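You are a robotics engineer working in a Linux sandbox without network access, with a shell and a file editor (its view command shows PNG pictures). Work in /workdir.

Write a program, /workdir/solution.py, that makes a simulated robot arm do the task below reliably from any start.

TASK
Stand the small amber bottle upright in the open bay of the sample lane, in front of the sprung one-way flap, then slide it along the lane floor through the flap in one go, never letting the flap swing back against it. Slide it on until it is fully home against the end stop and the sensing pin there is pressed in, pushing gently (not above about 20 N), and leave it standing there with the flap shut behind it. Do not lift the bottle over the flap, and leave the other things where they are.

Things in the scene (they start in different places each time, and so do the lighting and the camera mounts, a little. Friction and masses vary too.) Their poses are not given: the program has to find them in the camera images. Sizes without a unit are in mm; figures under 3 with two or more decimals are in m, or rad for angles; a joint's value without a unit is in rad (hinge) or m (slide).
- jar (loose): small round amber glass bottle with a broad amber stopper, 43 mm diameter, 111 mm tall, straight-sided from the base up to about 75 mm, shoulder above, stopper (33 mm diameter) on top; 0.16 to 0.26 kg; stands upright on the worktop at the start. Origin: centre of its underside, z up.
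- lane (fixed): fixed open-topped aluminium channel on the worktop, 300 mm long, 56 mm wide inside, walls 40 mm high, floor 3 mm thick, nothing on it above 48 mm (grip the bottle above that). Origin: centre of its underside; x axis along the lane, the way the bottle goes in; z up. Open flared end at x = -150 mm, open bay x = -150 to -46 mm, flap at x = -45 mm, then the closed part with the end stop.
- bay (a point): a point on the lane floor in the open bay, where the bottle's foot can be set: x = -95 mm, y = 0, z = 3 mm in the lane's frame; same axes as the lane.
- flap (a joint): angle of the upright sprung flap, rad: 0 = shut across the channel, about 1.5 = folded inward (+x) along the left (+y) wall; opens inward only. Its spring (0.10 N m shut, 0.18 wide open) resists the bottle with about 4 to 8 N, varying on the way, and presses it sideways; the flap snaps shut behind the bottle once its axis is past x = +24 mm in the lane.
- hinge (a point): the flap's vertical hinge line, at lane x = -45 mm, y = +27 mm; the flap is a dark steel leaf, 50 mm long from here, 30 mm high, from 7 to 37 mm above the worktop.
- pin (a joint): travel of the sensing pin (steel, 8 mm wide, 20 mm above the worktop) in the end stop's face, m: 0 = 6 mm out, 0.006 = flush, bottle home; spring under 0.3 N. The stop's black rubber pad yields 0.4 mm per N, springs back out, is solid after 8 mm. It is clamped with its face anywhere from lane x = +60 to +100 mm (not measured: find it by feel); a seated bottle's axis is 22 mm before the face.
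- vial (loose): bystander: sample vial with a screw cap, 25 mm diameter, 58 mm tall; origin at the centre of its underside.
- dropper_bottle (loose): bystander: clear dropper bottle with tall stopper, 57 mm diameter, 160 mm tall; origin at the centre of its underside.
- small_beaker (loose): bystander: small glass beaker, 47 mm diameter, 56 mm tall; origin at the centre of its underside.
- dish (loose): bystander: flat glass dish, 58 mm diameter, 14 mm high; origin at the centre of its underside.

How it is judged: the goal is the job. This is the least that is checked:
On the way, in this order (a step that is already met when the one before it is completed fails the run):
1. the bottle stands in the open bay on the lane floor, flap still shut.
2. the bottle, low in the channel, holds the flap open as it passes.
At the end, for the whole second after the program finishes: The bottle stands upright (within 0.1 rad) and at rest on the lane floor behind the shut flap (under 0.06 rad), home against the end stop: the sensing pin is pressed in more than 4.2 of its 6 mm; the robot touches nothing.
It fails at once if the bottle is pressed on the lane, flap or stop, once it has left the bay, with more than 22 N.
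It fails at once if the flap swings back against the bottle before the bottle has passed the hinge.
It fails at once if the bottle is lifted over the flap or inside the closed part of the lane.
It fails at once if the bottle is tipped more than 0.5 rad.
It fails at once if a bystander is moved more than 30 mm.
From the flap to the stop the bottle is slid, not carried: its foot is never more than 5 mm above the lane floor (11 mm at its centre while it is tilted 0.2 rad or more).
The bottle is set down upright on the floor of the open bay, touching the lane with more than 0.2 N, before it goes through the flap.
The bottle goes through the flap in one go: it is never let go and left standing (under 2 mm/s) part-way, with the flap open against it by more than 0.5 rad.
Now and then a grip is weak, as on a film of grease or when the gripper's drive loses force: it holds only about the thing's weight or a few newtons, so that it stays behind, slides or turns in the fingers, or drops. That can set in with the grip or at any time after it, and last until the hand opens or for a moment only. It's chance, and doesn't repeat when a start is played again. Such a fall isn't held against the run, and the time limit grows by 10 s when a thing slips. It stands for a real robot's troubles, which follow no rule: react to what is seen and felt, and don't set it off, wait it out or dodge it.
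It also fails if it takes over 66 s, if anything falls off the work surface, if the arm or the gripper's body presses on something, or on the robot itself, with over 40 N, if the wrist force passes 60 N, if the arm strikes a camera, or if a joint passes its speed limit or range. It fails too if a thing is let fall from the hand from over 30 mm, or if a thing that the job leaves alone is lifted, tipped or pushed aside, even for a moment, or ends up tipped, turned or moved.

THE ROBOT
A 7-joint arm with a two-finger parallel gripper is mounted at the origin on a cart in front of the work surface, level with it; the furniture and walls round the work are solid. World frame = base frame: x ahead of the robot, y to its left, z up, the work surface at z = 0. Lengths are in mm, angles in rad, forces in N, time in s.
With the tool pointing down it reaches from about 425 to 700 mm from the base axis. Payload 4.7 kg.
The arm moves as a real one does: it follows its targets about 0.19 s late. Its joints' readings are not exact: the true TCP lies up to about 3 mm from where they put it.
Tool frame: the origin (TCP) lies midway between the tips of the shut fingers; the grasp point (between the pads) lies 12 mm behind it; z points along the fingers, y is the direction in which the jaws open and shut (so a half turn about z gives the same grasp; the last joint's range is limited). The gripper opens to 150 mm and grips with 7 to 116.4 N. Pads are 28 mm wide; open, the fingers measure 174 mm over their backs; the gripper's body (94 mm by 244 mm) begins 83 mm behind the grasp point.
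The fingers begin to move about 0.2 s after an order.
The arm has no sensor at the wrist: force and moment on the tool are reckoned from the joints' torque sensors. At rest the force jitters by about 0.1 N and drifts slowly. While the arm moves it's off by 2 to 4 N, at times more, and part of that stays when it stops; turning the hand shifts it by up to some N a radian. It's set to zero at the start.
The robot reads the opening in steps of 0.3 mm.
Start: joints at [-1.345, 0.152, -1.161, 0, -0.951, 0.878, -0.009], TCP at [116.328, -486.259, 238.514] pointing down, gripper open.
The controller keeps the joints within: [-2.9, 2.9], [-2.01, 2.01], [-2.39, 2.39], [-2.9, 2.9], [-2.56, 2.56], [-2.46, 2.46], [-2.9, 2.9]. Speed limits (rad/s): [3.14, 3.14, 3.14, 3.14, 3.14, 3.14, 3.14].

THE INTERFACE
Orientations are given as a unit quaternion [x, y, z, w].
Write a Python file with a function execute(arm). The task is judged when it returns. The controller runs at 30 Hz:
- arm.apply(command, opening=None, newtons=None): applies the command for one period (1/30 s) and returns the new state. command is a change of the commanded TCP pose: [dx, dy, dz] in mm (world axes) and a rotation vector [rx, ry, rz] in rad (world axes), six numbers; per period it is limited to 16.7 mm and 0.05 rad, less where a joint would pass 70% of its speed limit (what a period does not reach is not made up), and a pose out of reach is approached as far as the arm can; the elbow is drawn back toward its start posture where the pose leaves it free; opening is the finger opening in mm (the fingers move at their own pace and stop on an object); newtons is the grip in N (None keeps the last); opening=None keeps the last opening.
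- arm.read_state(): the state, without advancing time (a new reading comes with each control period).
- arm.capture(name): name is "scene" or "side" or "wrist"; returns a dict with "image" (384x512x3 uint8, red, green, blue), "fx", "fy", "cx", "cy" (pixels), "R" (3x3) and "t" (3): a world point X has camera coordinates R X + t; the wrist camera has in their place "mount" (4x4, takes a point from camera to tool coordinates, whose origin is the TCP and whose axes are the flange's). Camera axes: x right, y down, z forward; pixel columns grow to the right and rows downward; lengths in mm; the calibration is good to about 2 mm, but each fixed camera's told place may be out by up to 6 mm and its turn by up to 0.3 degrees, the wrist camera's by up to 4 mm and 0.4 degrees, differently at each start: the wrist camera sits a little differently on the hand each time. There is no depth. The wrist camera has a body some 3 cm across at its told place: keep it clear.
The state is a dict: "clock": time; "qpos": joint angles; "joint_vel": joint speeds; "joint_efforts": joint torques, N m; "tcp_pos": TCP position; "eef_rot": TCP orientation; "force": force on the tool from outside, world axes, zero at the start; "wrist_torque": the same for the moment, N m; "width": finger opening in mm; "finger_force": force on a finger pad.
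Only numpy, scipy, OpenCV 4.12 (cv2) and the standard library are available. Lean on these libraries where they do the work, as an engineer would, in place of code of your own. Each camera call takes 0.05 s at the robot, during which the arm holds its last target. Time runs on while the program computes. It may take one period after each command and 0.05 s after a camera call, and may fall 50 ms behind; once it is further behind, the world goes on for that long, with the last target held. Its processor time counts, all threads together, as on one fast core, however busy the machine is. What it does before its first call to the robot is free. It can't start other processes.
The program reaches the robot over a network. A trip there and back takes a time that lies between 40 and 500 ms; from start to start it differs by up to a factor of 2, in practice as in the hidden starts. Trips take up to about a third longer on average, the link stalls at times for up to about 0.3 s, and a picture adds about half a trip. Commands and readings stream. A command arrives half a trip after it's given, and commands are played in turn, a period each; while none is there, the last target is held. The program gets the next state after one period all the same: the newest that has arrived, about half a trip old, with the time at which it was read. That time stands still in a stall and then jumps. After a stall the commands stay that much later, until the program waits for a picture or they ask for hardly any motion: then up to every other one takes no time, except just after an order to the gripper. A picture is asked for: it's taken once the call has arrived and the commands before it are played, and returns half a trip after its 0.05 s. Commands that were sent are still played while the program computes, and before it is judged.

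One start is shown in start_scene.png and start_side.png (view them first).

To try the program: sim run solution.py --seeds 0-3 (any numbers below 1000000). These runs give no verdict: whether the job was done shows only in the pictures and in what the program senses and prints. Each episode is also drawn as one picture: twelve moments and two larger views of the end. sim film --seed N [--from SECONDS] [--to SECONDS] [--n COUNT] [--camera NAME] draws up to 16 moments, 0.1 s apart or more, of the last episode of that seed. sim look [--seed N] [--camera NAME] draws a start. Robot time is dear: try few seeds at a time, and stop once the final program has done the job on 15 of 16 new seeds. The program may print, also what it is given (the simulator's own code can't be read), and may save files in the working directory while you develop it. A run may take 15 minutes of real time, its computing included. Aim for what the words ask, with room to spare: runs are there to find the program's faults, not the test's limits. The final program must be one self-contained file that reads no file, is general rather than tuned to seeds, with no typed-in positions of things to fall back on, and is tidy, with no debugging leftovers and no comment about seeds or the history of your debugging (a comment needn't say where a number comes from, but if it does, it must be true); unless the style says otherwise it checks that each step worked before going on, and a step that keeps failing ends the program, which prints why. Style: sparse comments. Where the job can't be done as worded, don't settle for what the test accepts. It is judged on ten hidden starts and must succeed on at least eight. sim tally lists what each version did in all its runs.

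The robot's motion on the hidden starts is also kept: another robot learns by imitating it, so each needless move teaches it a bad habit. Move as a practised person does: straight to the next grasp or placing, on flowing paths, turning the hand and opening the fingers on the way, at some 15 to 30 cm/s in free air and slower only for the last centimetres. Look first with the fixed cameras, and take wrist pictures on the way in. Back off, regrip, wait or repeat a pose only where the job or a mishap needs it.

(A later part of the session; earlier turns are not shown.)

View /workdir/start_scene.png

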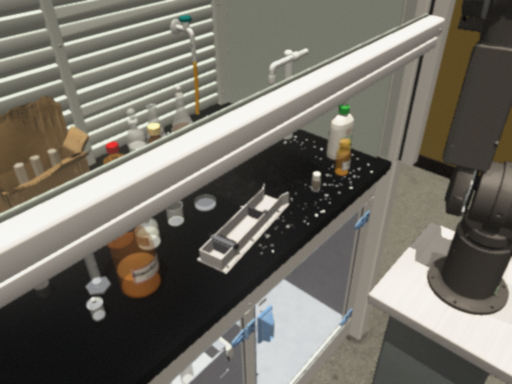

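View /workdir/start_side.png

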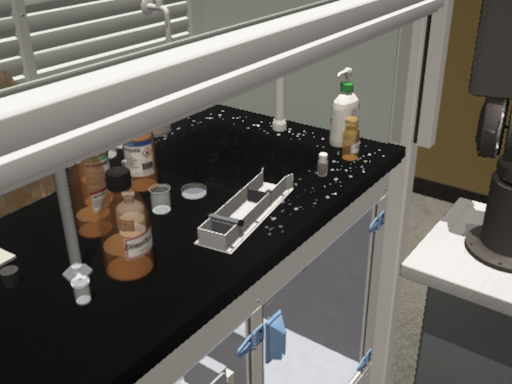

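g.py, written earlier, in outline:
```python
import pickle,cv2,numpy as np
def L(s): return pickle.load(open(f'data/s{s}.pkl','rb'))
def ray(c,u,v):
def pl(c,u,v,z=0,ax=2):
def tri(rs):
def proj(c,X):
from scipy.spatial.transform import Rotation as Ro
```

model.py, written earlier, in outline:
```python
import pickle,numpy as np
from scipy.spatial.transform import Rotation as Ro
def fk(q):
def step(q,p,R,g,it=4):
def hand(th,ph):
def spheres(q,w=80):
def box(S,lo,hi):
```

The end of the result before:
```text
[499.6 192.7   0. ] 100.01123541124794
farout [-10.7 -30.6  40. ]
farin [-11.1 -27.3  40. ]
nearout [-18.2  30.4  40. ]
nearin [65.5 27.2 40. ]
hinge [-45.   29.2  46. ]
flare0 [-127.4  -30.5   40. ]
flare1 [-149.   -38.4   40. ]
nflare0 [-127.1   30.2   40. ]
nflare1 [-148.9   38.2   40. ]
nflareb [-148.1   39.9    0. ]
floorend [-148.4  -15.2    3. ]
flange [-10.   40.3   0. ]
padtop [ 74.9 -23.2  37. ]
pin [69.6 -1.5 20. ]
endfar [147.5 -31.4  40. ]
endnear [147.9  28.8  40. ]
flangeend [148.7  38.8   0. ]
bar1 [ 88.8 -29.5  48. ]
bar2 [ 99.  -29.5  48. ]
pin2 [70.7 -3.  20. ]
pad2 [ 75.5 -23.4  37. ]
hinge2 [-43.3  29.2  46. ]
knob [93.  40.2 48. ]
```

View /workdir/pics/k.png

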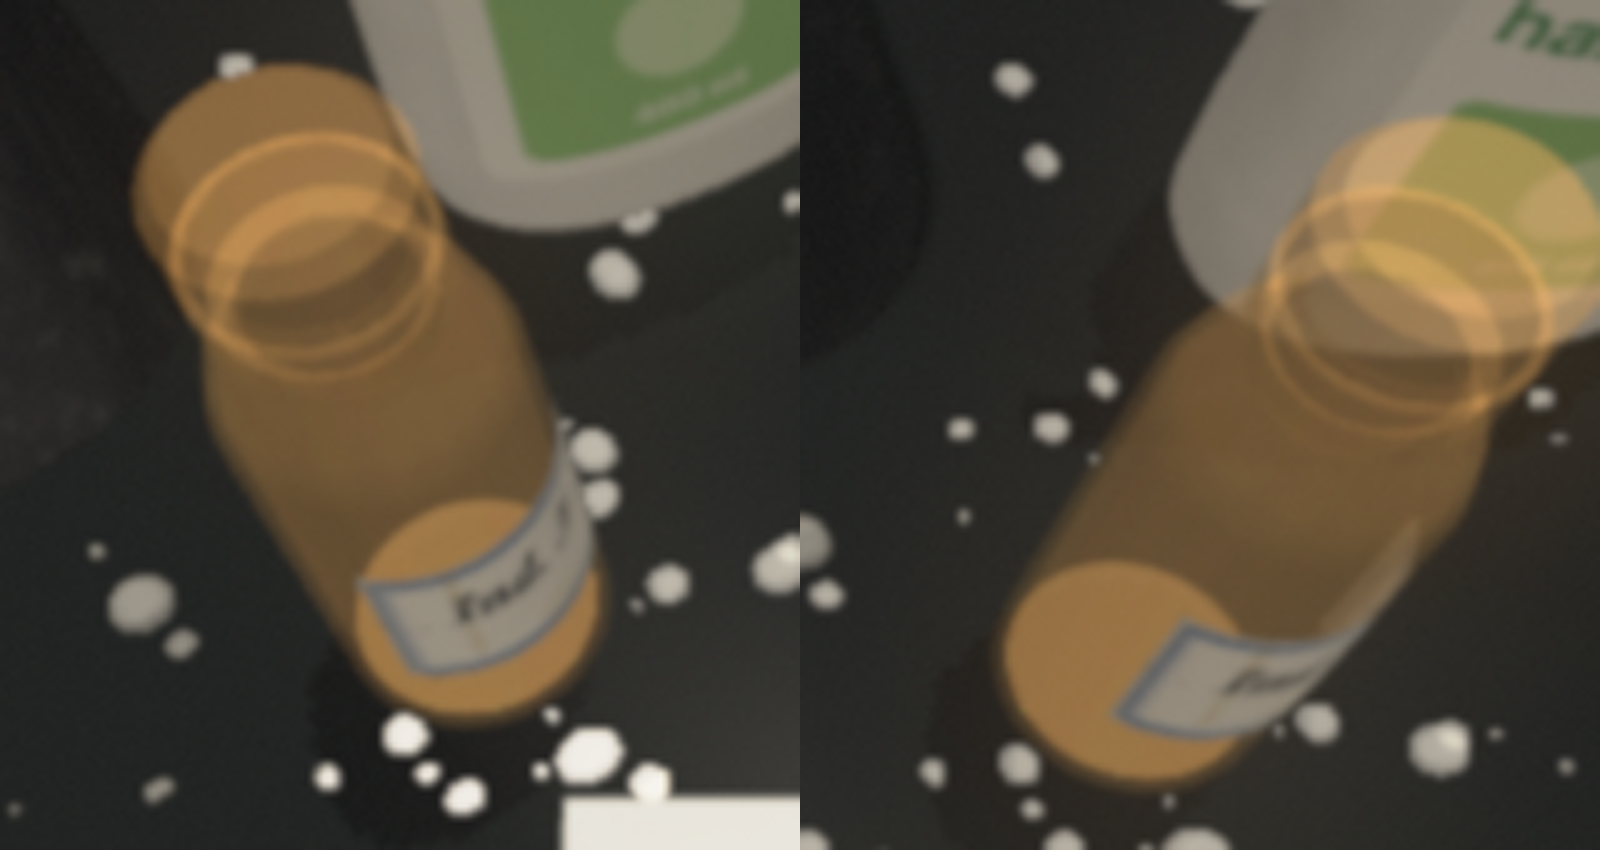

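```bash
cd /workdir; cat > vis.py <<'E'
import cv2
import numpy as np
from scipy.spatial.transform import Rotation

JAR_RADIUS = 21.5


class Failure(Exception):
    pass


# ---------------------------------------------------------------- vision

def rings(*levels):
    a = np.linspace(0, 2 * np.pi, 32, endpoint=False)
    return np.vstack([np.c_[r * np.cos(a), r * np.sin(a), np.full(32, z)] for r, z in levels])


def prism(sections, top):
    return np.array([[x, s * w, z] for x, w in sections for s in (-1, 1) for z in (0, top)], float)


# Each shape is a union of convex solids.
JAR_SHAPE = [rings((21, 1), (21.5, 4), (21.5, 75), (14, 88)), rings((16.5, 97), (16.5, 111))]
LANE_SHAPE = [prism([(-128, 30.5), (150, 30.5)], 40), prism([(-150, 39), (-128, 30.5)], 40),
              prism([(-135, 40), (150, 40)], 2.5)]


def place(points, pose):
    """World coordinates of points given in the frame of one or many poses (x, y, yaw)."""
    points, pose = np.asarray(points, float), np.asarray(pose, float)
    x, y, yaw = pose.T[..., None] if pose.ndim > 1 else pose
    px, py, pz = points.T
    c, s = np.cos(yaw), np.sin(yaw)
    return np.stack([x + c * px - s * py, y + s * px + c * py, pz + 0 * x], -1)


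def grid(*axes):
    return np.stack(np.meshgrid(*axes, indexing="ij"), -1).reshape(-1, len(axes))


class View:
    def __init__(self, shot, R, t, hidden=None):
        self.R, self.t, self.eye = R, t, -R.T @ t
        self.focal = np.array([shot["fx"], shot["fy"]])
        self.centre = np.array([shot["cx"], shot["cy"]])
        red, green, blue = cv2.split(cv2.GaussianBlur(shot["image"].astype(np.float32), (0, 0), 0.6))
        self.light = np.log((red + green + blue) / 3 + 40)
        self.amber = 3 * np.clip(np.minimum(red - blue, 5 * (red - green) + 30) / (red + 40), 0, 0.4)
        self.metal = self.light - self.amber
        if hidden is not None:
            for layer in (self.light, self.amber, self.metal):
                layer[hidden] = np.nan

    def project(self, points):
        p = points @ self.R.T + self.t
        return p[..., :2] / p[..., 2:] * self.focal + self.centre

    @staticmethod
    def sample(layer, pixels):
        return cv2.remap(layer, pixels.astype(np.float32), None, cv2.INTER_LINEAR, borderValue=np.nan)

    def at(self, layer, points):
        return self.sample(layer, self.project(points))

    def outline(self, shape, pose, spacing):
        """Points on the shape's silhouette, and their outward directions in the picture."""
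        hulls = []
        for solid in shape:
            pixels = self.project(place(solid, pose)).astype(np.float32)
            order = cv2.convexHull(pixels, returnPoints=False).ravel()
            hulls.append((solid[order], pixels[order]))
        points, normals = [], []
        for solid, pixels in hulls:
            for a, b, u, v in zip(solid, np.roll(solid, -1, 0), pixels, np.roll(pixels, -1, 0)):
                normal = np.array([v[1] - u[1], u[0] - v[0]]) / np.linalg.norm(v - u)
                count = int(np.ceil(np.linalg.norm(b - a) / spacing))
                for k in (np.arange(count) + 0.5) / count:
                    probe = (u + k * (v - u) + 0.5 * normal).tolist()
                    if all(cv2.pointPolygonTest(h, probe, False) < 0 for _, h in hulls):
                        points.append(a + k * (b - a))
                        normals.append(normal)
        return np.array(points), np.array(normals)

    def fit(self, layer, outline, pose, steps, turn=0.0):
        """Coarse-to-fine search for the pose whose outline has the most contrast, and its score."""
        points, normals = outline
        scale = self.focal[0] / np.linalg.norm(self.eye - [pose[0], pose[1], 30])
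        span = np.arange(-2, 3)
        for step in steps:
            poses = pose + step * grid(span, span, turn * span if turn else [0])
            pixels = self.project(place(points, poses))
            reach = max(1.0, step * scale) * normals
            contrast = self.sample(layer, pixels - reach) - self.sample(layer, pixels + reach)
            contrast = np.tanh(np.clip(contrast[:, np.isfinite(contrast).all(0)], -0.2, None))
            if contrast.shape[1] < 15:
                return pose, 0.0
            score = contrast.mean(1)
            pose = poses[score.argmax()]
        return pose, score.max()


def fit_jar(view, xy, steps):
    pose = np.r_[xy, 0.0]
    pose, score = view.fit(view.amber, view.outline(JAR_SHAPE, pose, 4), pose, steps)
    return pose[:2], score


def fit_lane(view, pose, steps, turn):
    points, normals = view.outline(LANE_SHAPE, pose, 6)
    mouth = (points[:, 0] < -149) & (np.abs(points[:, 1]) < 38) & (points[:, 2] > 3)
    return view.fit(view.metal, (points[~mouth], normals[~mouth]), pose, steps, turn)


WORKTOP_X, WORKTOP_Y = (360, 700), (-330, 480)


def find_jar(view):
    """The place on the worktop with a bottle-sized amber column standing on it."""
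    spots = grid(np.arange(*WORKTOP_X, 7), np.arange(*WORKTOP_Y, 7), [0])[:, None]
    across = np.cross(spots - view.eye, [0, 0, 1])
    across *= 34 / np.linalg.norm(across, axis=-1, keepdims=True)
    column = spots + np.outer(np.linspace(0, 108, 9), [0, 0, 1])
    ends = spots + np.outer([-32, 138], [0, 0, 1])
    inside, left, right, beyond = (np.nan_to_num(view.at(view.amber, p)).mean(1)
                                   for p in (column, column + across, column - across, ends))
    best = (inside - np.maximum(left, right) - 0.3 * beyond).argmax()
    return fit_jar(view, spots[best, 0, :2], (4, 2, 1))


def find_lane(view):
    """The best fit among the long bright patches in a top view of the worktop."""
    xs, ys = np.arange(*WORKTOP_X, 2), np.arange(*WORKTOP_Y, 2)
    cells = grid(xs, ys, [15]).reshape(len(xs), len(ys), 3)
    top = view.at(view.metal, cells)
    bright = (top > np.nanpercentile(top, 30) + 0.45).astype(np.uint8)
    bright = cv2.morphologyEx(bright, cv2.MORPH_CLOSE, np.ones((5, 5)))
    bright = cv2.morphologyEx(bright, cv2.MORPH_OPEN, np.ones((7, 7)))
    best = None, 0.0
    for contour in cv2.findContours(bright, cv2.RETR_EXTERNAL, cv2.CHAIN_APPROX_SIMPLE)[0]:
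        m = cv2.moments(cells[contour[:, 0, 1], contour[:, 0, 0], :2].astype(np.float32))
        if not 15000 < m["m00"] < 60000:
            continue
        yaw = 0.5 * np.arctan2(2 * m["mu11"], m["mu20"] - m["mu02"])
        for way in (yaw, yaw + np.pi):
            guess = np.array([m["m10"] / m["m00"], m["m01"] / m["m00"], way])
            best = max(best, fit_lane(view, guess, (10, 5, 2.5, 1.2, 0.6), 1 / 200), key=lambda f: f[1])
    return best
E
cat > tv.py <<'E'
from g import *
from vis import *
import time
o={'scene':[],'side':[]}
def draw(im,v,shape,pose,k,off=(0,0)):
    p,n=v.outline(shape,pose,4)
    for u in (v.project(place(p,pose))-off+.5)*k:cv2.circle(im,tuple(int(a) for a in u),1,(0,255,0),-1)
if __name__=='__main__':
  for s in range(12):
    r=[]
    for n in o:
        c=L(s)[n];t=time.process_time();v=View(c,c['R'],c['t']);j,a=find_jar(v);l,b=find_lane(v);r+=[j,round(a,2),l*[1,1,57.3] if l is not None else None,round(b,2),round(time.process_time()-t,2)]
        im=cv2.resize(c['image'][80:310,130:430,::-1],None,fx=1.6,fy=1.6,interpolation=2);draw(im,v,JAR_SHAPE,np.r_[j,0],1.6,(130,80))
        if l is not None:draw(im,v,LANE_SHAPE,l,1.6,(130,80))
        o[n].append(im)
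    print(s,*r)
  cv2.imwrite('pics/k.png',np.vstack([np.hstack(o['scene'][i:i+4]) for i in(0,4,8)]))
  log,pics=pickle.load(open('data/kin3.pkl','rb'))
  W=[wc(p['wrist'],s) for p,s in pics];V=[View(c,c['R'],c['t']) for c in W]
  for i in(1,2):print(fit_jar(V[i],[440,-195],(8,4,2,1,.5,.25)))
  for i in(2,3,4):l,b=fit_lane(V[i],np.array([505,200,1.73]),(8,4,2,1,.5,.25),1/400);print(l*[1,1,57.3],b)
E
OMP_NUM_THREADS=1 OPENBLAS_NUM_THREADS=1 python3 tv.py
```

View /workdir/pics/k.png

```text
0 [439. -75.] 0.63 [454.7 226.2  92.4] 0.45 0.04 [437. -56.] 0.61 [450.3 240.   93. ] 0.68 0.05
1 [ 435. -196.] 0.59 [508.1 196.1  99.3] 0.43 0.04 [ 433. -207.] 0.57 [505.7 190.4  99.1] 0.57 0.03
2 [424. -36.] 0.6 [458.7 222.3  80.8] 0.54 0.05 [433. -36.] 0.63 [467.3 222.5  80.8] 0.7 0.05
3 [436. -55.] 0.59 [493.1 177.8  89.4] 0.44 0.04 [438. -66.] 0.63 [494.5 172.   89.2] 0.56 0.03
4 [ 450. -188.] 0.58 [464.8 213.6  98.5] 0.41 0.05 [ 444. -173.] 0.47 [459.6 218.1  98.7] 0.6 0.04
5 [439. -41.] 0.59 [481.5 174.7  87.2] 0.44 0.03 [432. -40.] 0.62 [475.1 173.8  87.1] 0.6 0.04
6 [422. -41.] 0.64 [486.2 240.6  94.8] 0.41 0.05 [416. -41.] 0.68 [481.7 239.2  94.7] 0.62 0.03
7 [ 437. -182.] 0.55 [464.8 194.9  75.6] 0.45 0.04 [ 449. -187.] 0.5 [473.1 194.6  75.9] 0.63 0.04
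8 [429. -76.] 0.55 [508.9 229.1  88.3] 0.43 0.03 [424. -86.] 0.53 [501.8 220.3  88. ] 0.59 0.03
9 [409. -39.] 0.61 [495.7 224.3 100.1] 0.39 0.03 [407. -19.] 0.53 [491.4 236.1 100.6] 0.54 0.05
10 [ 429. -167.] 0.5 [468.4 208.3  94.8] 0.43 0.04 [ 428. -154.] 0.45 [464.8 217.1  95.2] 0.53 0.04
11 [ 448. -182.] 0.58 [457.6 182.1  77.6] 0.47 0.04 [ 466. -187.] 0.53 [473.2 180.   77.6] 0.53 0.04
(array([ 434.8, -203.2]), np.float32(0.30485278))
(array([ 435. , -204.5]), np.float32(0.23623472))
[500.5 195.   99.3] 0.4344639
[499.5 196.5  99.8] 0.39751562
[501.  191.5  99.6] 0.4037019
```

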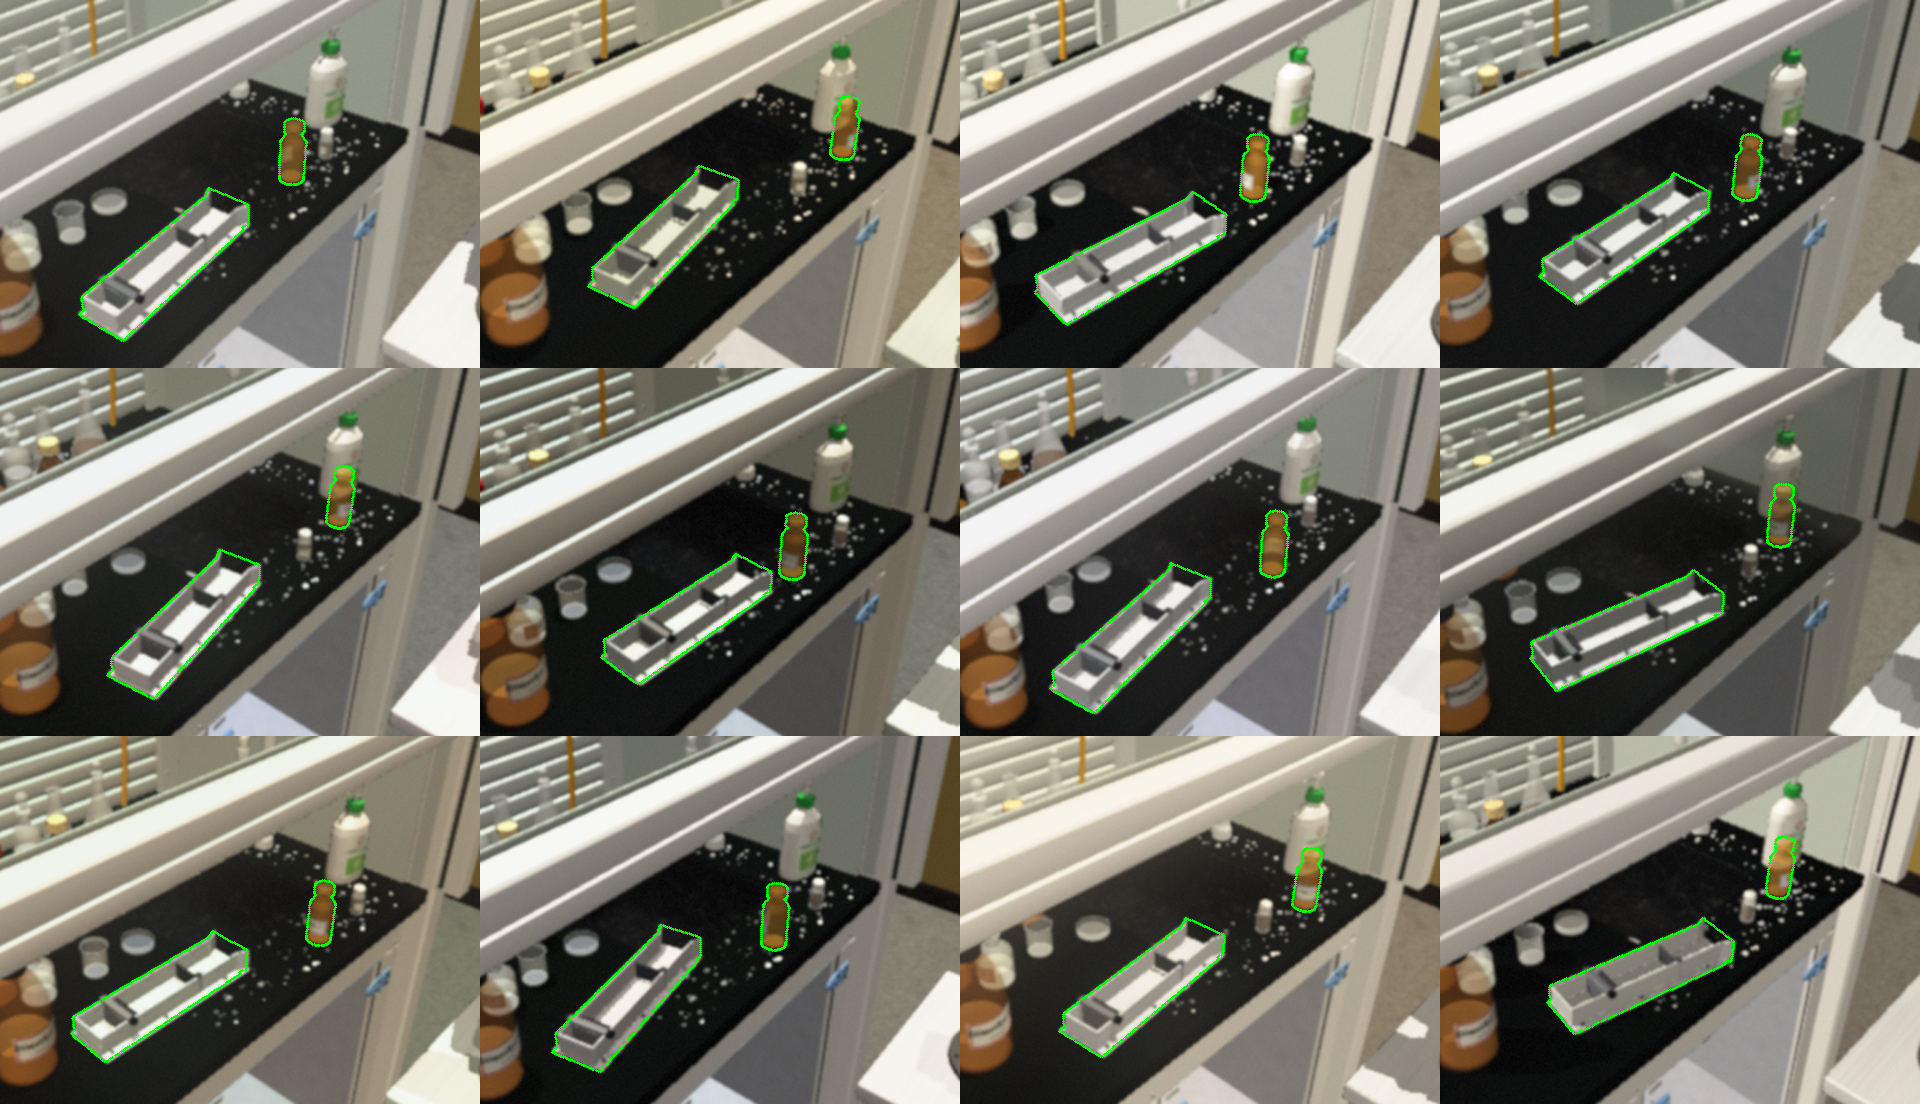

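```bash
cd /workdir; cat >> model.py <<'E'
def step(q,p,R,g=.004,it=3):
    for k in range(it):
        p1,R1,P,J=fk(q);e=np.r_[(p-p1)/1000,Ro.from_matrix(R@R1.T).as_rotvec()]
        Ji=J.T@np.linalg.inv(J@J.T+1e-6*np.eye(6));dq=Ji@e
        if k==0:dq+=g*(np.eye(7)-Ji@J)@(Q0-q)
        if q[2]+dq[2]<-2.382:
            d=-2.382-q[2];e=e-J[:,2]*d;J[:,2]=0;dq=J.T@np.linalg.solve(J@J.T+1e-6*np.eye(6),e);dq[2]=d
        q=q+dq
    return q
BODY=np.array([[x,y,z] for x in(-47,0,47) for y in np.linspace(-122,122,7) for z in(-95,-140,-205)])
def spheres(q,w=80):
    p,R,P,J=fk(q);t=np.linspace(0,1,8)[:,None];a=np.linspace(0,6.28,24)[:,None];ax=J[3:,4];u=np.cross(ax,R[:,2]);ring=np.cos(a)*u+np.sin(a)*R[:,2]
    o=[np.c_[C+s*ax*52+r*ring,0*a] for C,r in[(P[4],48),(P[5],30),((P[4]+P[5])/2,32),(.25*P[4]+.75*P[5],30)] for s in(1,-1)]
    o.append(np.c_[P[5]+t*160*R[:,2],0*t+27])
    o.append(np.c_[p+BODY@R.T,np.zeros(len(BODY))]);o.append([np.r_[p+R@[-82,0,-202],20]])
    o.append([np.r_[p+R@[0,s*(w/2+6),z],15] for s in(1,-1) for z in(-12,-40,-70)])
    return np.vstack(o)
def sash(S):return min(box(S,[300,-400,357],[345,2000,2000]),box(S,[287,-400,372],[345,2000,402]))
def ppose(g,th):
    a=np.arctan2(g[1],g[0])-np.arcsin(4.61/np.hypot(*g[:2]));R=hand(th,np.degrees(a));return np.array(g)+12*R[:,2],R
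E
cat > k3.py <<'E'
from model import *
for f in('kin3','kin2'):
  log,_=pickle.load(open(f'data/{f}.pkl','rb'))
  q=Q0.copy();p,R=fk(q)[:2];o=[]
  for c,s in log:
    p=p+c[:3];R=Ro.from_rotvec(c[3:]).as_matrix()@R;q=step(q,p,R);o.append(q)
  for i in range(40,len(log),30):print(i,log[i][1]['qpos'][[2,4,5]],o[i-9][[2,4,5]])
def run(j,l,th):
    j=np.array(j,float);u=np.array([np.cos(np.radians(l[2])),np.sin(np.radians(l[2]))]);b=l[:2]-95*u;e=l[:2]+80*u
    q=Q0.copy();A=np.array([116.3,-486.3,250.5,0]);out=[]
    for B,n in[([200,-300,150,22],30),([*(j-65*j/np.hypot(*j)),95,37],30),([*j,71,th],50),([*j,141,th],15),([*b,141,th],35),([*b,74,th],45),([*e,74,th],90)]:
        m=[]
        for t in np.linspace(0,1,n//3):
            v=A+t*(B-A);q=step(q,*ppose(v[:3],v[3]),.012);P=fk(q)[2];m.append([sash(spheres(q)),np.linalg.norm(P[5]-P[1])])
        A=np.array(B,float);m=np.min(m,0);out.append(f'{m[0]:4.0f}/{m[1]:3.0f}/{q[5]:5.2f}')
    return ' '.join(out[1:])
for j in[(420,-40),(440,-200)]:
  for l in[(505,240,75),(505,170,103),(480,205,90),(455,175,75)]:
    for th in(44,47,50,53):print(j,l,th,run(j,l,th))
E
python3 k3.py
```

```text
40 [-2.004 -0.965  0.335] [-1.988 -0.966  0.328]
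70 [-2.291 -1.004  0.157] [-2.292 -1.003  0.158]
100 [-2.37  -1.142 -0.072] [-2.382 -1.103 -0.027]
130 [-2.375 -1.202 -0.16 ] [-2.382 -1.176 -0.128]
160 [-2.379 -1.315 -0.334] [-2.382 -1.307 -0.325]
190 [-2.381 -1.373 -0.491] [-2.382 -1.366 -0.477]
220 [-2.382 -1.429 -0.65 ] [-2.382 -1.429 -0.652]
250 [-2.379 -1.408 -0.65 ] [-2.381 -1.363 -0.593]
280 [-2.36  -1.401 -0.643] [-2.38  -1.341 -0.562]
310 [-2.3   -1.424 -0.601] [-2.334 -1.315 -0.455]
340 [-2.268 -1.42  -0.594] [-2.322 -1.26  -0.395]
370 [-2.042 -1.15  -0.475] [-2.083 -1.033 -0.357]
400 [-2.031 -1.003 -0.296] [-2.037 -0.99  -0.296]
430 [-1.917 -0.939 -0.098] [-1.895 -1.003 -0.157]
460 [-1.939 -0.877 -0.041] [-1.906 -0.972 -0.128]
40 [-1.827 -0.909  0.389] [-1.796 -0.911  0.398]
70 [-2.272 -0.858  0.073] [-2.274 -0.859  0.066]
100 [-2.325 -0.859  0.004] [-2.324 -0.845  0.033]
130 [-2.382 -1.261 -0.698] [-2.382 -1.271 -0.708]
160 [-2.384 -1.341 -0.815] [-2.382 -1.317 -0.784]
190 [-2.385 -1.405 -1.198] [  2.895 -45.585 -57.573]
(420, -40) (505, 240, 75) 44   17/198/-0.33   41/195/-0.78    2/197/-0.64  -12/235/-0.54  -12/273/-0.55  -22/273/-0.36
(420, -40) (505, 240, 75) 47   17/198/-0.33   40/180/-1.09    6/180/-0.95    2/216/-0.80    2/257/-0.77  -22/257/-0.52
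(420, -40) (505, 240, 75) 50   17/198/-0.33   13/163/-1.51   11/163/-1.36  -22/198/-1.54  -22/242/-1.08  -22/242/-0.75
(420, -40) (505, 240, 75) 53   17/198/-0.33   -1/152/-2.08  -14/154/-2.24  -22/180/-1.88  -22/227/-1.61  -22/227/-1.07
(420, -40) (505, 170, 103) 44   17/198/-0.33   41/195/-0.78    2/197/-0.64  -31/235/-0.53  -31/301/-0.54  -15/299/-0.40
(420, -40) (505, 170, 103) 47   17/198/-0.33   40/180/-1.09    6/180/-0.95  -22/216/-0.79  -22/285/-0.76  -20/284/-0.57
(420, -40) (505, 170, 103) 50   17/198/-0.33   13/163/-1.51   11/163/-1.36  -22/198/-1.79  -22/270/-0.64   -4/268/-0.65
(420, -40) (505, 170, 103) 53   17/198/-0.33   -1/152/-2.08  -14/154/-2.24  -22/180/-1.86  -22/256/-1.60  -22/255/-1.14
(420, -40) (480, 205, 90) 44   17/198/-0.33   41/195/-0.78    2/197/-0.64  -10/235/-0.54  -10/263/-0.55  -14/263/-0.39
(420, -40) (480, 205, 90) 47   17/198/-0.33   40/180/-1.09    6/180/-0.95    5/216/-0.81    5/247/-0.77   -8/247/-0.55
(420, -40) (480, 205, 90) 50   17/198/-0.33   13/163/-1.51   11/163/-1.36  -22/198/-1.46  -22/232/-0.70   -5/232/-0.67
(420, -40) (480, 205, 90) 53   17/198/-0.33   -1/152/-2.08  -14/154/-2.24  -22/180/-1.88  -22/217/-1.62  -22/217/-1.11
(420, -40) (455, 175, 75) 44   17/198/-0.33   41/195/-0.78    2/197/-0.64    2/235/-0.55    6/213/-0.61   -8/213/-0.43
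(420, -40) (455, 175, 75) 47   17/198/-0.33   40/180/-1.09    6/180/-0.95    6/216/-0.82    7/196/-0.89  -22/196/-1.18
(420, -40) (455, 175, 75) 50   17/198/-0.33   13/163/-1.51   11/163/-1.36   11/198/-1.16   11/180/-1.21   -8/180/-0.83
(420, -40) (455, 175, 75) 53   17/198/-0.33   -1/152/-2.08  -14/154/-2.24  -12/180/-1.91  -10/165/-1.63  -15/165/-1.10
(440, -200) (505, 240, 75) 44   17/247/-0.02   34/247/-0.33   10/254/-0.20  -12/265/-0.18  -12/273/-0.26  -22/273/-0.19
(440, -200) (505, 240, 75) 47   17/247/-0.02   41/237/-0.55   13/238/-0.42    2/247/-0.37    2/257/-0.43  -22/257/-0.31
(440, -200) (505, 240, 75) 50   17/247/-0.02   34/222/-0.79   13/222/-0.66   13/229/-0.58   17/242/-0.62  -22/242/-0.46
(440, -200) (505, 240, 75) 53   17/247/-0.02   23/208/-1.04   16/208/-0.90   16/212/-0.87   22/227/-0.86  -22/227/-0.62
(440, -200) (505, 170, 103) 44   17/247/-0.02   34/247/-0.33   10/254/-0.20  -31/281/-0.18  -31/301/-0.26   -9/299/-0.21
(440, -200) (505, 170, 103) 47   17/247/-0.02   41/237/-0.55   13/238/-0.42  -19/263/-0.37  -19/285/-0.43   -1/284/-0.34
(440, -200) (505, 170, 103) 50   17/247/-0.02   34/222/-0.79   13/222/-0.66   -6/246/-0.57   -6/270/-0.60    4/269/-0.48
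(440, -200) (505, 170, 103) 53   17/247/-0.02   23/208/-1.04   16/208/-0.90  -12/229/-1.02  -12/256/-0.62   17/255/-0.56
(440, -200) (480, 205, 90) 44   17/247/-0.02   34/247/-0.33   10/254/-0.20  -10/267/-0.18  -10/263/-0.26   -9/263/-0.21
(440, -200) (480, 205, 90) 47   17/247/-0.02   41/237/-0.55   13/238/-0.42    5/249/-0.38    5/247/-0.47   -1/247/-0.36
(440, -200) (480, 205, 90) 50   17/247/-0.02   34/222/-0.79   13/222/-0.66   13/231/-0.58   20/232/-0.70   -5/232/-0.67
(440, -200) (480, 205, 90) 53   17/247/-0.02   23/208/-1.04   16/208/-0.90   16/214/-0.97   21/217/-0.93    3/217/-0.70
(440, -200) (455, 175, 75) 44   17/247/-0.02   34/247/-0.33   10/254/-0.20    6/243/-0.17    6/213/-0.61   -8/213/-0.43
(440, -200) (455, 175, 75) 47   17/247/-0.02   41/237/-0.55   13/238/-0.42    7/225/-0.38    7/196/-0.89  -22/196/-1.18
(440, -200) (455, 175, 75) 50   17/247/-0.02   34/222/-0.79   13/222/-0.66   11/207/-0.59   11/180/-1.21   -8/180/-0.83
(440, -200) (455, 175, 75) 53   17/247/-0.02   23/208/-1.04   16/208/-0.90   16/189/-0.81    5/165/-1.60  -15/165/-1.09
```

```bash
cd /workdir; cat >> model.py <<'E'
BODY=np.array([[x,y,z] for x in(-33,33) for y in np.linspace(-122,122,13) for z in(-95,-120,-160,-205)]+[[-64,y,z] for y in(-16,16) for z in(-95,-135)])
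def spheres(q,w=80):
    p,R,P,J=fk(q);t=np.linspace(0,1,10)[:,None];a=np.linspace(0,6.28,24)[:,None];ax=J[3:,4];u=np.cross(ax,R[:,2]);ring=np.cos(a)*u+np.sin(a)*R[:,2]
    o=[np.c_[C+s*ax*52+r*ring,0*a] for C,r in[(P[4],48),(P[5],30),((P[4]+P[5])/2,32)] for s in(1,0,-1)]
    o.append(np.c_[P[5]+t*160*R[:,2],0*t+27]);o.append(np.c_[P[4]+t*(P[2]-P[4]),30+30*t])
    o.append(np.c_[p+BODY@R.T,np.zeros(len(BODY))]);o.append([np.r_[p+R@[-82,0,-202],20]])
    o.append([np.r_[p+R@[0,s*(w/2+6),z],15] for s in(1,-1) for z in(-12,-40,-70)])
    return np.vstack(o)
def gpose(v):
    R=hand(v[3],v[4]);return v[:3]+12*R[:,2],R
def cyl(S,c,r,h):
    d=np.c_[np.linalg.norm(S[:,:2]-c,axis=1)-r,S[:,2]-h];return (np.linalg.norm(np.maximum(d,0),axis=1)+np.minimum(d.max(1),0)-S[:,3]).min()
def other(S):return min(box(S,[280,-420,-900],[1200,-345,2000]),cyl(S,[505,-290],38,210),cyl(S,[538,459],50,250))
E
cat > k4.py <<'E'
from model import *
np.set_printoptions(precision=2)
def go(q,A,B,n):
    m=[];A=np.array(A,float);B=np.array(B,float)
    for t in np.linspace(0,1,n//3):
        q=step(q,*gpose(A+t*(B-A)),.012);S=spheres(q);m.append([sash(S),other(S)])
    return q,np.min(m,0)
if __name__=='__main__':
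 for j in[(420,-40),(440,-80),(420,-165),(420,-205),(445,-205)]:
  for th in(55,62,70,78):
    for ph in(-45,-55,-65,-75):
        u=np.array([np.cos(np.radians(ph)),np.sin(np.radians(ph))])
        W=[[116.3,-486.3,250.5,0,-76.5],[210,-270,160,30,-70],[*(j-65*u),100,th-8,ph],[*j,71,th,ph],[*j,141,th,ph]];q=Q0.copy();o=[]
        for a,b in zip(W,W[1:]):
            q,m=go(q,a,b,30);o.append(f'{m[0]:4.0f}/{m[1]:3.0f}/{q[2]:.2f}')
        print(j,th,ph,*o,q)
E
python3 k4.py
```

```text
(420, -40) 55 -45    2/  1/-2.21   13/ 80/-2.34   40/194/-2.38   17/194/-2.31 [ 0.93 -0.31 -2.31 -0.96 -1.09  0.35  2.  ]
(420, -40) 55 -55    2/  1/-2.21    3/ 80/-2.22    5/202/-2.31   -8/202/-2.24 [ 0.83 -0.23 -2.24 -0.93 -0.75  0.74  2.05]
(420, -40) 55 -65    2/  1/-2.21  -22/ 80/-2.05  -22/210/-2.14  -22/210/-2.09 [ 0.78 -0.06 -2.09 -0.88 -0.77  0.8   2.13]
(420, -40) 55 -75    2/  1/-2.21  -24/ 80/-1.89  -22/204/-1.98  -22/206/-1.93 [ 0.73  0.08 -1.93 -0.82 -0.8   0.86  2.2 ]
(420, -40) 62 -45    2/  1/-2.21   13/ 80/-2.33   59/194/-2.38   34/194/-2.34 [ 1.04 -0.17 -2.34 -1.03 -1.21  0.29  2.21]
(420, -40) 62 -55    2/  1/-2.21   13/ 80/-2.22   41/202/-2.30   24/202/-2.26 [ 0.92 -0.13 -2.26 -1.   -0.8   0.74  2.2 ]
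(420, -40) 62 -65    2/  1/-2.21   -5/ 80/-2.06    0/204/-2.14   -6/210/-2.11 [ 0.85  0.02 -2.11 -0.95 -0.77  0.85  2.25]
(420, -40) 62 -75    2/  1/-2.21  -22/ 80/-1.88  -22/178/-1.97  -22/181/-1.93 [ 0.78  0.17 -1.93 -0.88 -0.8   0.91  2.29]
(420, -40) 70 -45    2/  1/-2.21   13/ 80/-2.31   77/194/-2.38   54/194/-2.37 [ 1.13 -0.02 -2.37 -1.08 -1.22  0.34  2.41]
(420, -40) 70 -55    2/  1/-2.21   13/ 80/-2.19   75/202/-2.26   54/202/-2.26 [ 1.    0.04 -2.26 -1.05 -0.92  0.7   2.37]
(420, -40) 70 -65    2/  1/-2.21   13/ 80/-2.04   32/198/-2.11   23/210/-2.10 [ 0.91  0.15 -2.1  -1.   -0.81  0.88  2.38]
(420, -40) 70 -75    2/  1/-2.21  -13/ 80/-1.87  -14/153/-1.94  -13/167/-1.93 [ 0.83  0.29 -1.93 -0.94 -0.79  0.98  2.39]
(420, -40) 78 -45    2/  1/-2.21   13/ 80/-2.26   99/194/-2.33   76/194/-2.36 [ 1.19  0.19 -2.36 -1.12 -1.27  0.34  2.61]
(420, -40) 78 -55    2/  1/-2.21   13/ 80/-2.14   95/202/-2.20   76/202/-2.23 [ 1.07  0.23 -2.23 -1.08 -1.03  0.65  2.53]
(420, -40) 78 -65    2/  1/-2.21   13/ 80/-1.99   59/194/-2.05   51/210/-2.07 [ 0.96  0.32 -2.07 -1.04 -0.9   0.85  2.5 ]
(420, -40) 78 -75    2/  1/-2.21    2/ 80/-1.83   11/142/-1.89   10/158/-1.91 [ 0.87  0.42 -1.91 -0.99 -0.84  1.    2.47]
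(440, -80) 55 -45    2/  1/-2.21   13/ 80/-2.37   22/150/-2.38    1/150/-2.30 [ 0.8  -0.28 -2.3  -1.01 -1.22  0.11  1.95]
(440, -80) 55 -55    2/  1/-2.21   -9/ 80/-2.25   -8/157/-2.34  -19/157/-2.27 [ 0.69 -0.26 -2.27 -0.98 -0.71  0.67  1.98]
(440, -80) 55 -65    2/  1/-2.21  -22/ 80/-2.09  -22/165/-2.17  -22/165/-2.11 [ 0.67 -0.08 -2.11 -0.93 -0.75  0.74  2.07]
(440, -80) 55 -75    2/  1/-2.21  -36/ 80/-1.92  -36/170/-2.00  -38/170/-1.95 [ 0.63  0.07 -1.95 -0.87 -0.78  0.8   2.14]
(440, -80) 62 -45    2/  1/-2.21   13/ 80/-2.37   59/150/-2.38   35/150/-2.33 [ 0.93 -0.09 -2.33 -1.1  -1.44 -0.06  2.22]
(440, -80) 62 -55    2/  1/-2.21   11/ 80/-2.27   25/157/-2.34   11/157/-2.30 [ 0.79 -0.17 -2.3  -1.07 -0.78  0.67  2.15]
(440, -80) 62 -65    2/  1/-2.21  -14/ 80/-2.11  -12/165/-2.18  -16/165/-2.14 [ 0.73 -0.   -2.14 -1.01 -0.74  0.79  2.2 ]
(440, -80) 62 -75    2/  1/-2.21  -22/ 80/-1.92  -26/170/-2.00  -29/170/-1.97 [ 0.68  0.15 -1.97 -0.94 -0.78  0.86  2.25]
(440, -80) 70 -45    2/  1/-2.21   13/ 80/-2.35   75/150/-2.38   54/150/-2.37 [ 1.02  0.1  -2.37 -1.17 -1.52 -0.08  2.48]
(440, -80) 70 -55    2/  1/-2.21   13/ 80/-2.25   62/157/-2.31   48/157/-2.31 [ 0.89  0.   -2.31 -1.13 -0.91  0.62  2.35]
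(440, -80) 70 -65    2/  1/-2.21    3/ 80/-2.10   19/165/-2.16   11/165/-2.15 [ 0.8   0.12 -2.15 -1.07 -0.78  0.82  2.35]
(440, -80) 70 -75    2/  1/-2.21  -20/ 80/-1.91  -20/168/-1.98  -22/170/-1.97 [ 0.73  0.26 -1.97 -1.   -0.78  0.92  2.36]
(440, -80) 78 -45    2/  1/-2.21   13/ 80/-2.31   96/150/-2.37   76/150/-2.38 [ 1.08  0.31 -2.38 -1.21 -1.55 -0.04  2.71]
(440, -80) 78 -55    2/  1/-2.21   13/ 80/-2.21   95/157/-2.26   76/157/-2.28 [ 0.96  0.2  -2.28 -1.17 -1.04  0.57  2.53]
(440, -80) 78 -65    2/  1/-2.21   13/ 80/-2.06   46/165/-2.10   39/165/-2.13 [ 0.86  0.29 -2.13 -1.12 -0.89  0.79  2.48]
(440, -80) 78 -75    2/  1/-2.21   -3/ 80/-1.89   -1/150/-1.94   -2/170/-1.96 [ 0.77  0.39 -1.96 -1.06 -0.81  0.95  2.46]
(420, -165) 55 -45    2/  1/-2.21   13/ 80/-2.38   39/146/-2.38  -51/ 54/1.67 [ -38.86   29.13    1.67 -143.43 -351.28 -149.68  271.76]
(420, -165) 55 -55    2/  1/-2.21    3/ 80/-2.37    3/104/-2.38   -9/104/-2.30 [ 0.6  -0.27 -2.3  -1.02 -1.27  0.03  1.95]
(420, -165) 55 -65    2/  1/-2.21  -22/ 80/-2.26  -20/ 98/-2.34  -22/ 98/-2.28 [ 0.49 -0.27 -2.28 -0.99 -0.73  0.64  1.97]
(420, -165) 55 -75    2/  1/-2.21  -24/ 80/-2.09  -22/ 90/-2.18  -22/ 90/-2.12 [ 0.47 -0.09 -2.12 -0.94 -0.76  0.71  2.06]
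(420, -165) 62 -45    2/  1/-2.21   13/ 80/-2.38  -47/128/-2.38  -54/ 13/34.05 [129.81  68.8   34.05 121.34 -39.26 -13.05 -22.24]
(420, -165) 62 -55    2/  1/-2.21   13/ 80/-2.37   39/104/-2.38   24/104/-2.33 [ 0.73 -0.06 -2.33 -1.12 -1.53 -0.19  2.25]
(420, -165) 62 -65    2/  1/-2.21   -6/ 80/-2.29   -1/ 98/-2.36   -6/ 98/-2.32 [ 0.58 -0.18 -2.32 -1.08 -0.76  0.66  2.14]
(420, -165) 62 -75    2/  1/-2.21  -22/ 80/-2.12  -22/ 90/-2.19  -22/ 90/-2.15 [ 0.54 -0.01 -2.15 -1.02 -0.76  0.76  2.2 ]
(420, -165) 70 -45    2/  1/-2.21   13/ 80/-2.38  -63/ 92/2.34   54/ 97/2.82 [132.48  -2.68   2.82 -82.83  93.8   20.05   0.76]
(420, -165) 70 -55    2/  1/-2.21   13/ 80/-2.36   75/104/-2.38   54/104/-2.37 [ 0.82  0.15 -2.37 -1.2  -1.64 -0.23  2.53]
(420, -165) 70 -65    2/  1/-2.21   12/ 80/-2.26   35/ 98/-2.33   27/ 98/-2.32 [ 0.69 -0.01 -2.32 -1.15 -0.91  0.6   2.34]
(420, -165) 70 -75    2/  1/-2.21  -13/ 80/-2.12  -13/ 90/-2.18  -11/ 90/-2.17 [ 0.6   0.11 -2.17 -1.09 -0.77  0.82  2.34]
(420, -165) 78 -45    2/  1/-2.21   13/ 80/-2.38  -20/ 95/3.99   11/ 97/3.72 [-307.04   32.06    3.72 -124.05 -236.54   82.55  -56.49]
(420, -165) 78 -55    2/  1/-2.21   13/ 80/-2.31   95/104/-2.37   76/104/-2.38 [ 0.88  0.37 -2.38 -1.24 -1.67 -0.2   2.77]
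(420, -165) 78 -65    2/  1/-2.21   13/ 80/-2.22   63/ 98/-2.27   56/ 98/-2.30 [ 0.76  0.2  -2.3  -1.19 -1.05  0.55  2.53]
(420, -165) 78 -75    2/  1/-2.21    0/ 80/-2.08   11/ 90/-2.12   11/ 90/-2.14 [ 0.66  0.28 -2.14 -1.13 -0.88  0.79  2.48]
(420, -205) 55 -45    2/  1/-2.21   13/ 80/-2.38   17/-13/9.47   10/ 62/16.46 [-100.09   24.98   16.46  -38.92  -26.99   -0.89  -73.37]
(420, -205) 55 -55    2/  1/-2.21    1/ 80/-2.38    1/ 68/-2.38  -13/ 68/-2.28 [ 0.49 -0.17 -2.28 -1.07 -1.53 -0.35  1.97]
(420, -205) 55 -65    2/  1/-2.21  -22/ 80/-2.31  -22/ 60/-2.38  -22/ 60/-2.31 [ 0.37 -0.31 -2.31 -1.02 -0.71  0.56  1.9 ]
(420, -205) 55 -75    2/  1/-2.21  -24/ 80/-2.14  -22/ 52/-2.22  -22/ 52/-2.16 [ 0.37 -0.13 -2.16 -0.98 -0.74  0.65  2.01]
(420, -205) 62 -45    2/  1/-2.21   13/ 80/0.93   98/157/2.15  -32/148/-2.38 [-113.05  -19.02   -2.38  -32.13  -59.15   -2.1   -80.12]
(420, -205) 62 -55    2/  1/-2.21   13/ 80/-2.38    0/ 68/-2.26   -0/ 68/-2.29 [-0.01  0.43 -2.29 -1.94 -3.5  -2.62  2.7 ]
(420, -205) 62 -65    2/  1/-2.21   -7/ 80/-2.33   -2/ 60/-2.38   -7/ 60/-2.34 [ 0.5  -0.19 -2.34 -1.12 -0.89  0.47  2.12]
(420, -205) 62 -75    2/  1/-2.21  -22/ 80/-2.17  -22/ 52/-2.24  -22/ 52/-2.20 [ 0.44 -0.05 -2.2  -1.07 -0.73  0.71  2.16]
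(420, -205) 70 -45    2/  1/-2.21   13/ 66/-2.38   -8/-26/-2.31   54/ 76/-2.34 [ 28.15  34.85  -2.34  -3.76   8.1  -21.8    6.59]
(420, -205) 70 -55    2/  1/-2.21   13/ 80/-2.37  -29/-14/2.32  -20/ 68/2.42 [ 3.92  6.18  2.42  5.05 20.5  19.12 -0.62]
(420, -205) 70 -65    2/  1/-2.21   12/ 80/-2.31   35/ 60/-2.38   28/ 60/-2.37 [ 0.59 -0.04 -2.37 -1.21 -0.96  0.48  2.33]
(420, -205) 70 -75    2/  1/-2.21  -14/ 80/-2.18  -13/ 52/-2.23  -10/ 52/-2.22 [ 0.51  0.07 -2.22 -1.15 -0.77  0.75  2.32]
(420, -205) 78 -45    2/  1/-2.21  -49/-35/-2.38  -29/103/1.18   -3/ 39/9.24 [-168.35   28.76    9.24  148.99 -290.6  -275.93  -30.74]
(420, -205) 78 -55    2/  1/-2.21  -35/ 47/-2.38   78/ 58/2.21   51/ 68/2.59 [  0.75  34.74   2.59 -20.38 -38.89 -37.07  25.89]
(420, -205) 78 -65    2/  1/-2.21   13/ 80/-2.28   65/ 60/-2.32   59/ 60/-2.35 [ 0.67  0.18 -2.35 -1.26 -1.12  0.41  2.56]
(420, -205) 78 -75    2/  1/-2.21    1/ 80/-2.14   12/ 52/-2.18   11/ 52/-2.20 [ 0.58  0.24 -2.2  -1.2  -0.89  0.71  2.49]
(445, -205) 55 -45    2/  1/-2.21   13/ 80/-2.38  -32/ 46/-2.11  -24/ 53/-2.14 [ 3.05 -2.08 -2.14  2.42  2.68  4.91 -0.05]
(445, -205) 55 -55    2/  1/-2.21  -12/ 80/-2.38  -12/ 61/-2.38  -20/ 61/-2.30 [ 0.41 -0.26 -2.3  -1.07 -1.12  0.03  1.86]
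(445, -205) 55 -65    2/  1/-2.21  -22/ 80/-2.25  -22/ 53/-2.32  -22/ 53/-2.25 [ 0.34 -0.23 -2.25 -1.04 -0.68  0.56  1.9 ]
(445, -205) 55 -75    2/  1/-2.21  -38/ 80/-2.08  -41/ 45/-2.15  -42/ 45/-2.09 [ 0.34 -0.05 -2.09 -0.99 -0.73  0.64  2.  ]
(445, -205) 62 -45    2/  1/-2.21   13/ 80/-2.38  -46/156/9.42   17/ 52/10.18 [ -2.99  16.7   10.18 -29.34  40.92  36.83  -0.23]
(445, -205) 62 -55    2/  1/-2.21    8/ 80/-2.38   18/ 61/-2.38    7/ 61/-2.32 [ 0.55 -0.01 -2.32 -1.23 -1.53 -0.32  2.23]
(445, -205) 62 -65    2/  1/-2.21  -16/ 80/-2.30  -14/ 53/-2.35  -19/ 53/-2.31 [ 0.41 -0.16 -2.31 -1.16 -0.67  0.62  2.09]
(445, -205) 62 -75    2/  1/-2.21  -25/ 80/-2.11  -29/ 45/-2.17  -34/ 45/-2.14 [ 0.41  0.02 -2.14 -1.08 -0.72  0.7   2.15]
(445, -205) 70 -45    2/  1/-2.21   13/  3/-2.38  -21/ 53/22.34   -2/ 53/22.70 [-59.83  21.95  22.7  -76.02 -32.62 -59.06  34.99]
(445, -205) 70 -55    2/  1/-2.21   13/ 80/-2.37   58/ 61/-2.38   47/ 61/-2.36 [ 0.63  0.28 -2.36 -1.38 -1.82 -0.55  2.61]
(445, -205) 70 -65    2/  1/-2.21   -1/ 80/-2.29   17/ 53/-2.34   11/ 53/-2.33 [ 0.52 -0.01 -2.33 -1.25 -0.84  0.56  2.31]
(445, -205) 70 -75    2/  1/-2.21  -22/ 80/-2.13  -22/ 45/-2.17  -21/ 45/-2.16 [ 0.47  0.12 -2.16 -1.17 -0.72  0.77  2.31]
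(445, -205) 78 -45    2/  1/-2.21   13/-18/-2.38  -59/ 81/3.51   12/ 53/3.81 [  9.58 -40.26   3.81 -51.19 -40.7   20.4   -3.07]
(445, -205) 78 -55    2/  1/-2.21   13/ 80/-2.34   71/ 61/-2.38   72/ 61/-2.38 [ 0.67  0.54 -2.38 -1.47 -1.97 -0.59  2.92]
(445, -205) 78 -65    2/  1/-2.21   13/ 80/-2.26   47/ 53/-2.29   39/ 53/-2.32 [ 0.61  0.2  -2.32 -1.31 -1.    0.5   2.52]
(445, -205) 78 -75    2/  1/-2.21   -8/ 80/-2.10   -3/ 45/-2.13   -3/ 45/-2.15 [ 0.53  0.28 -2.15 -1.23 -0.83  0.76  2.46]
```

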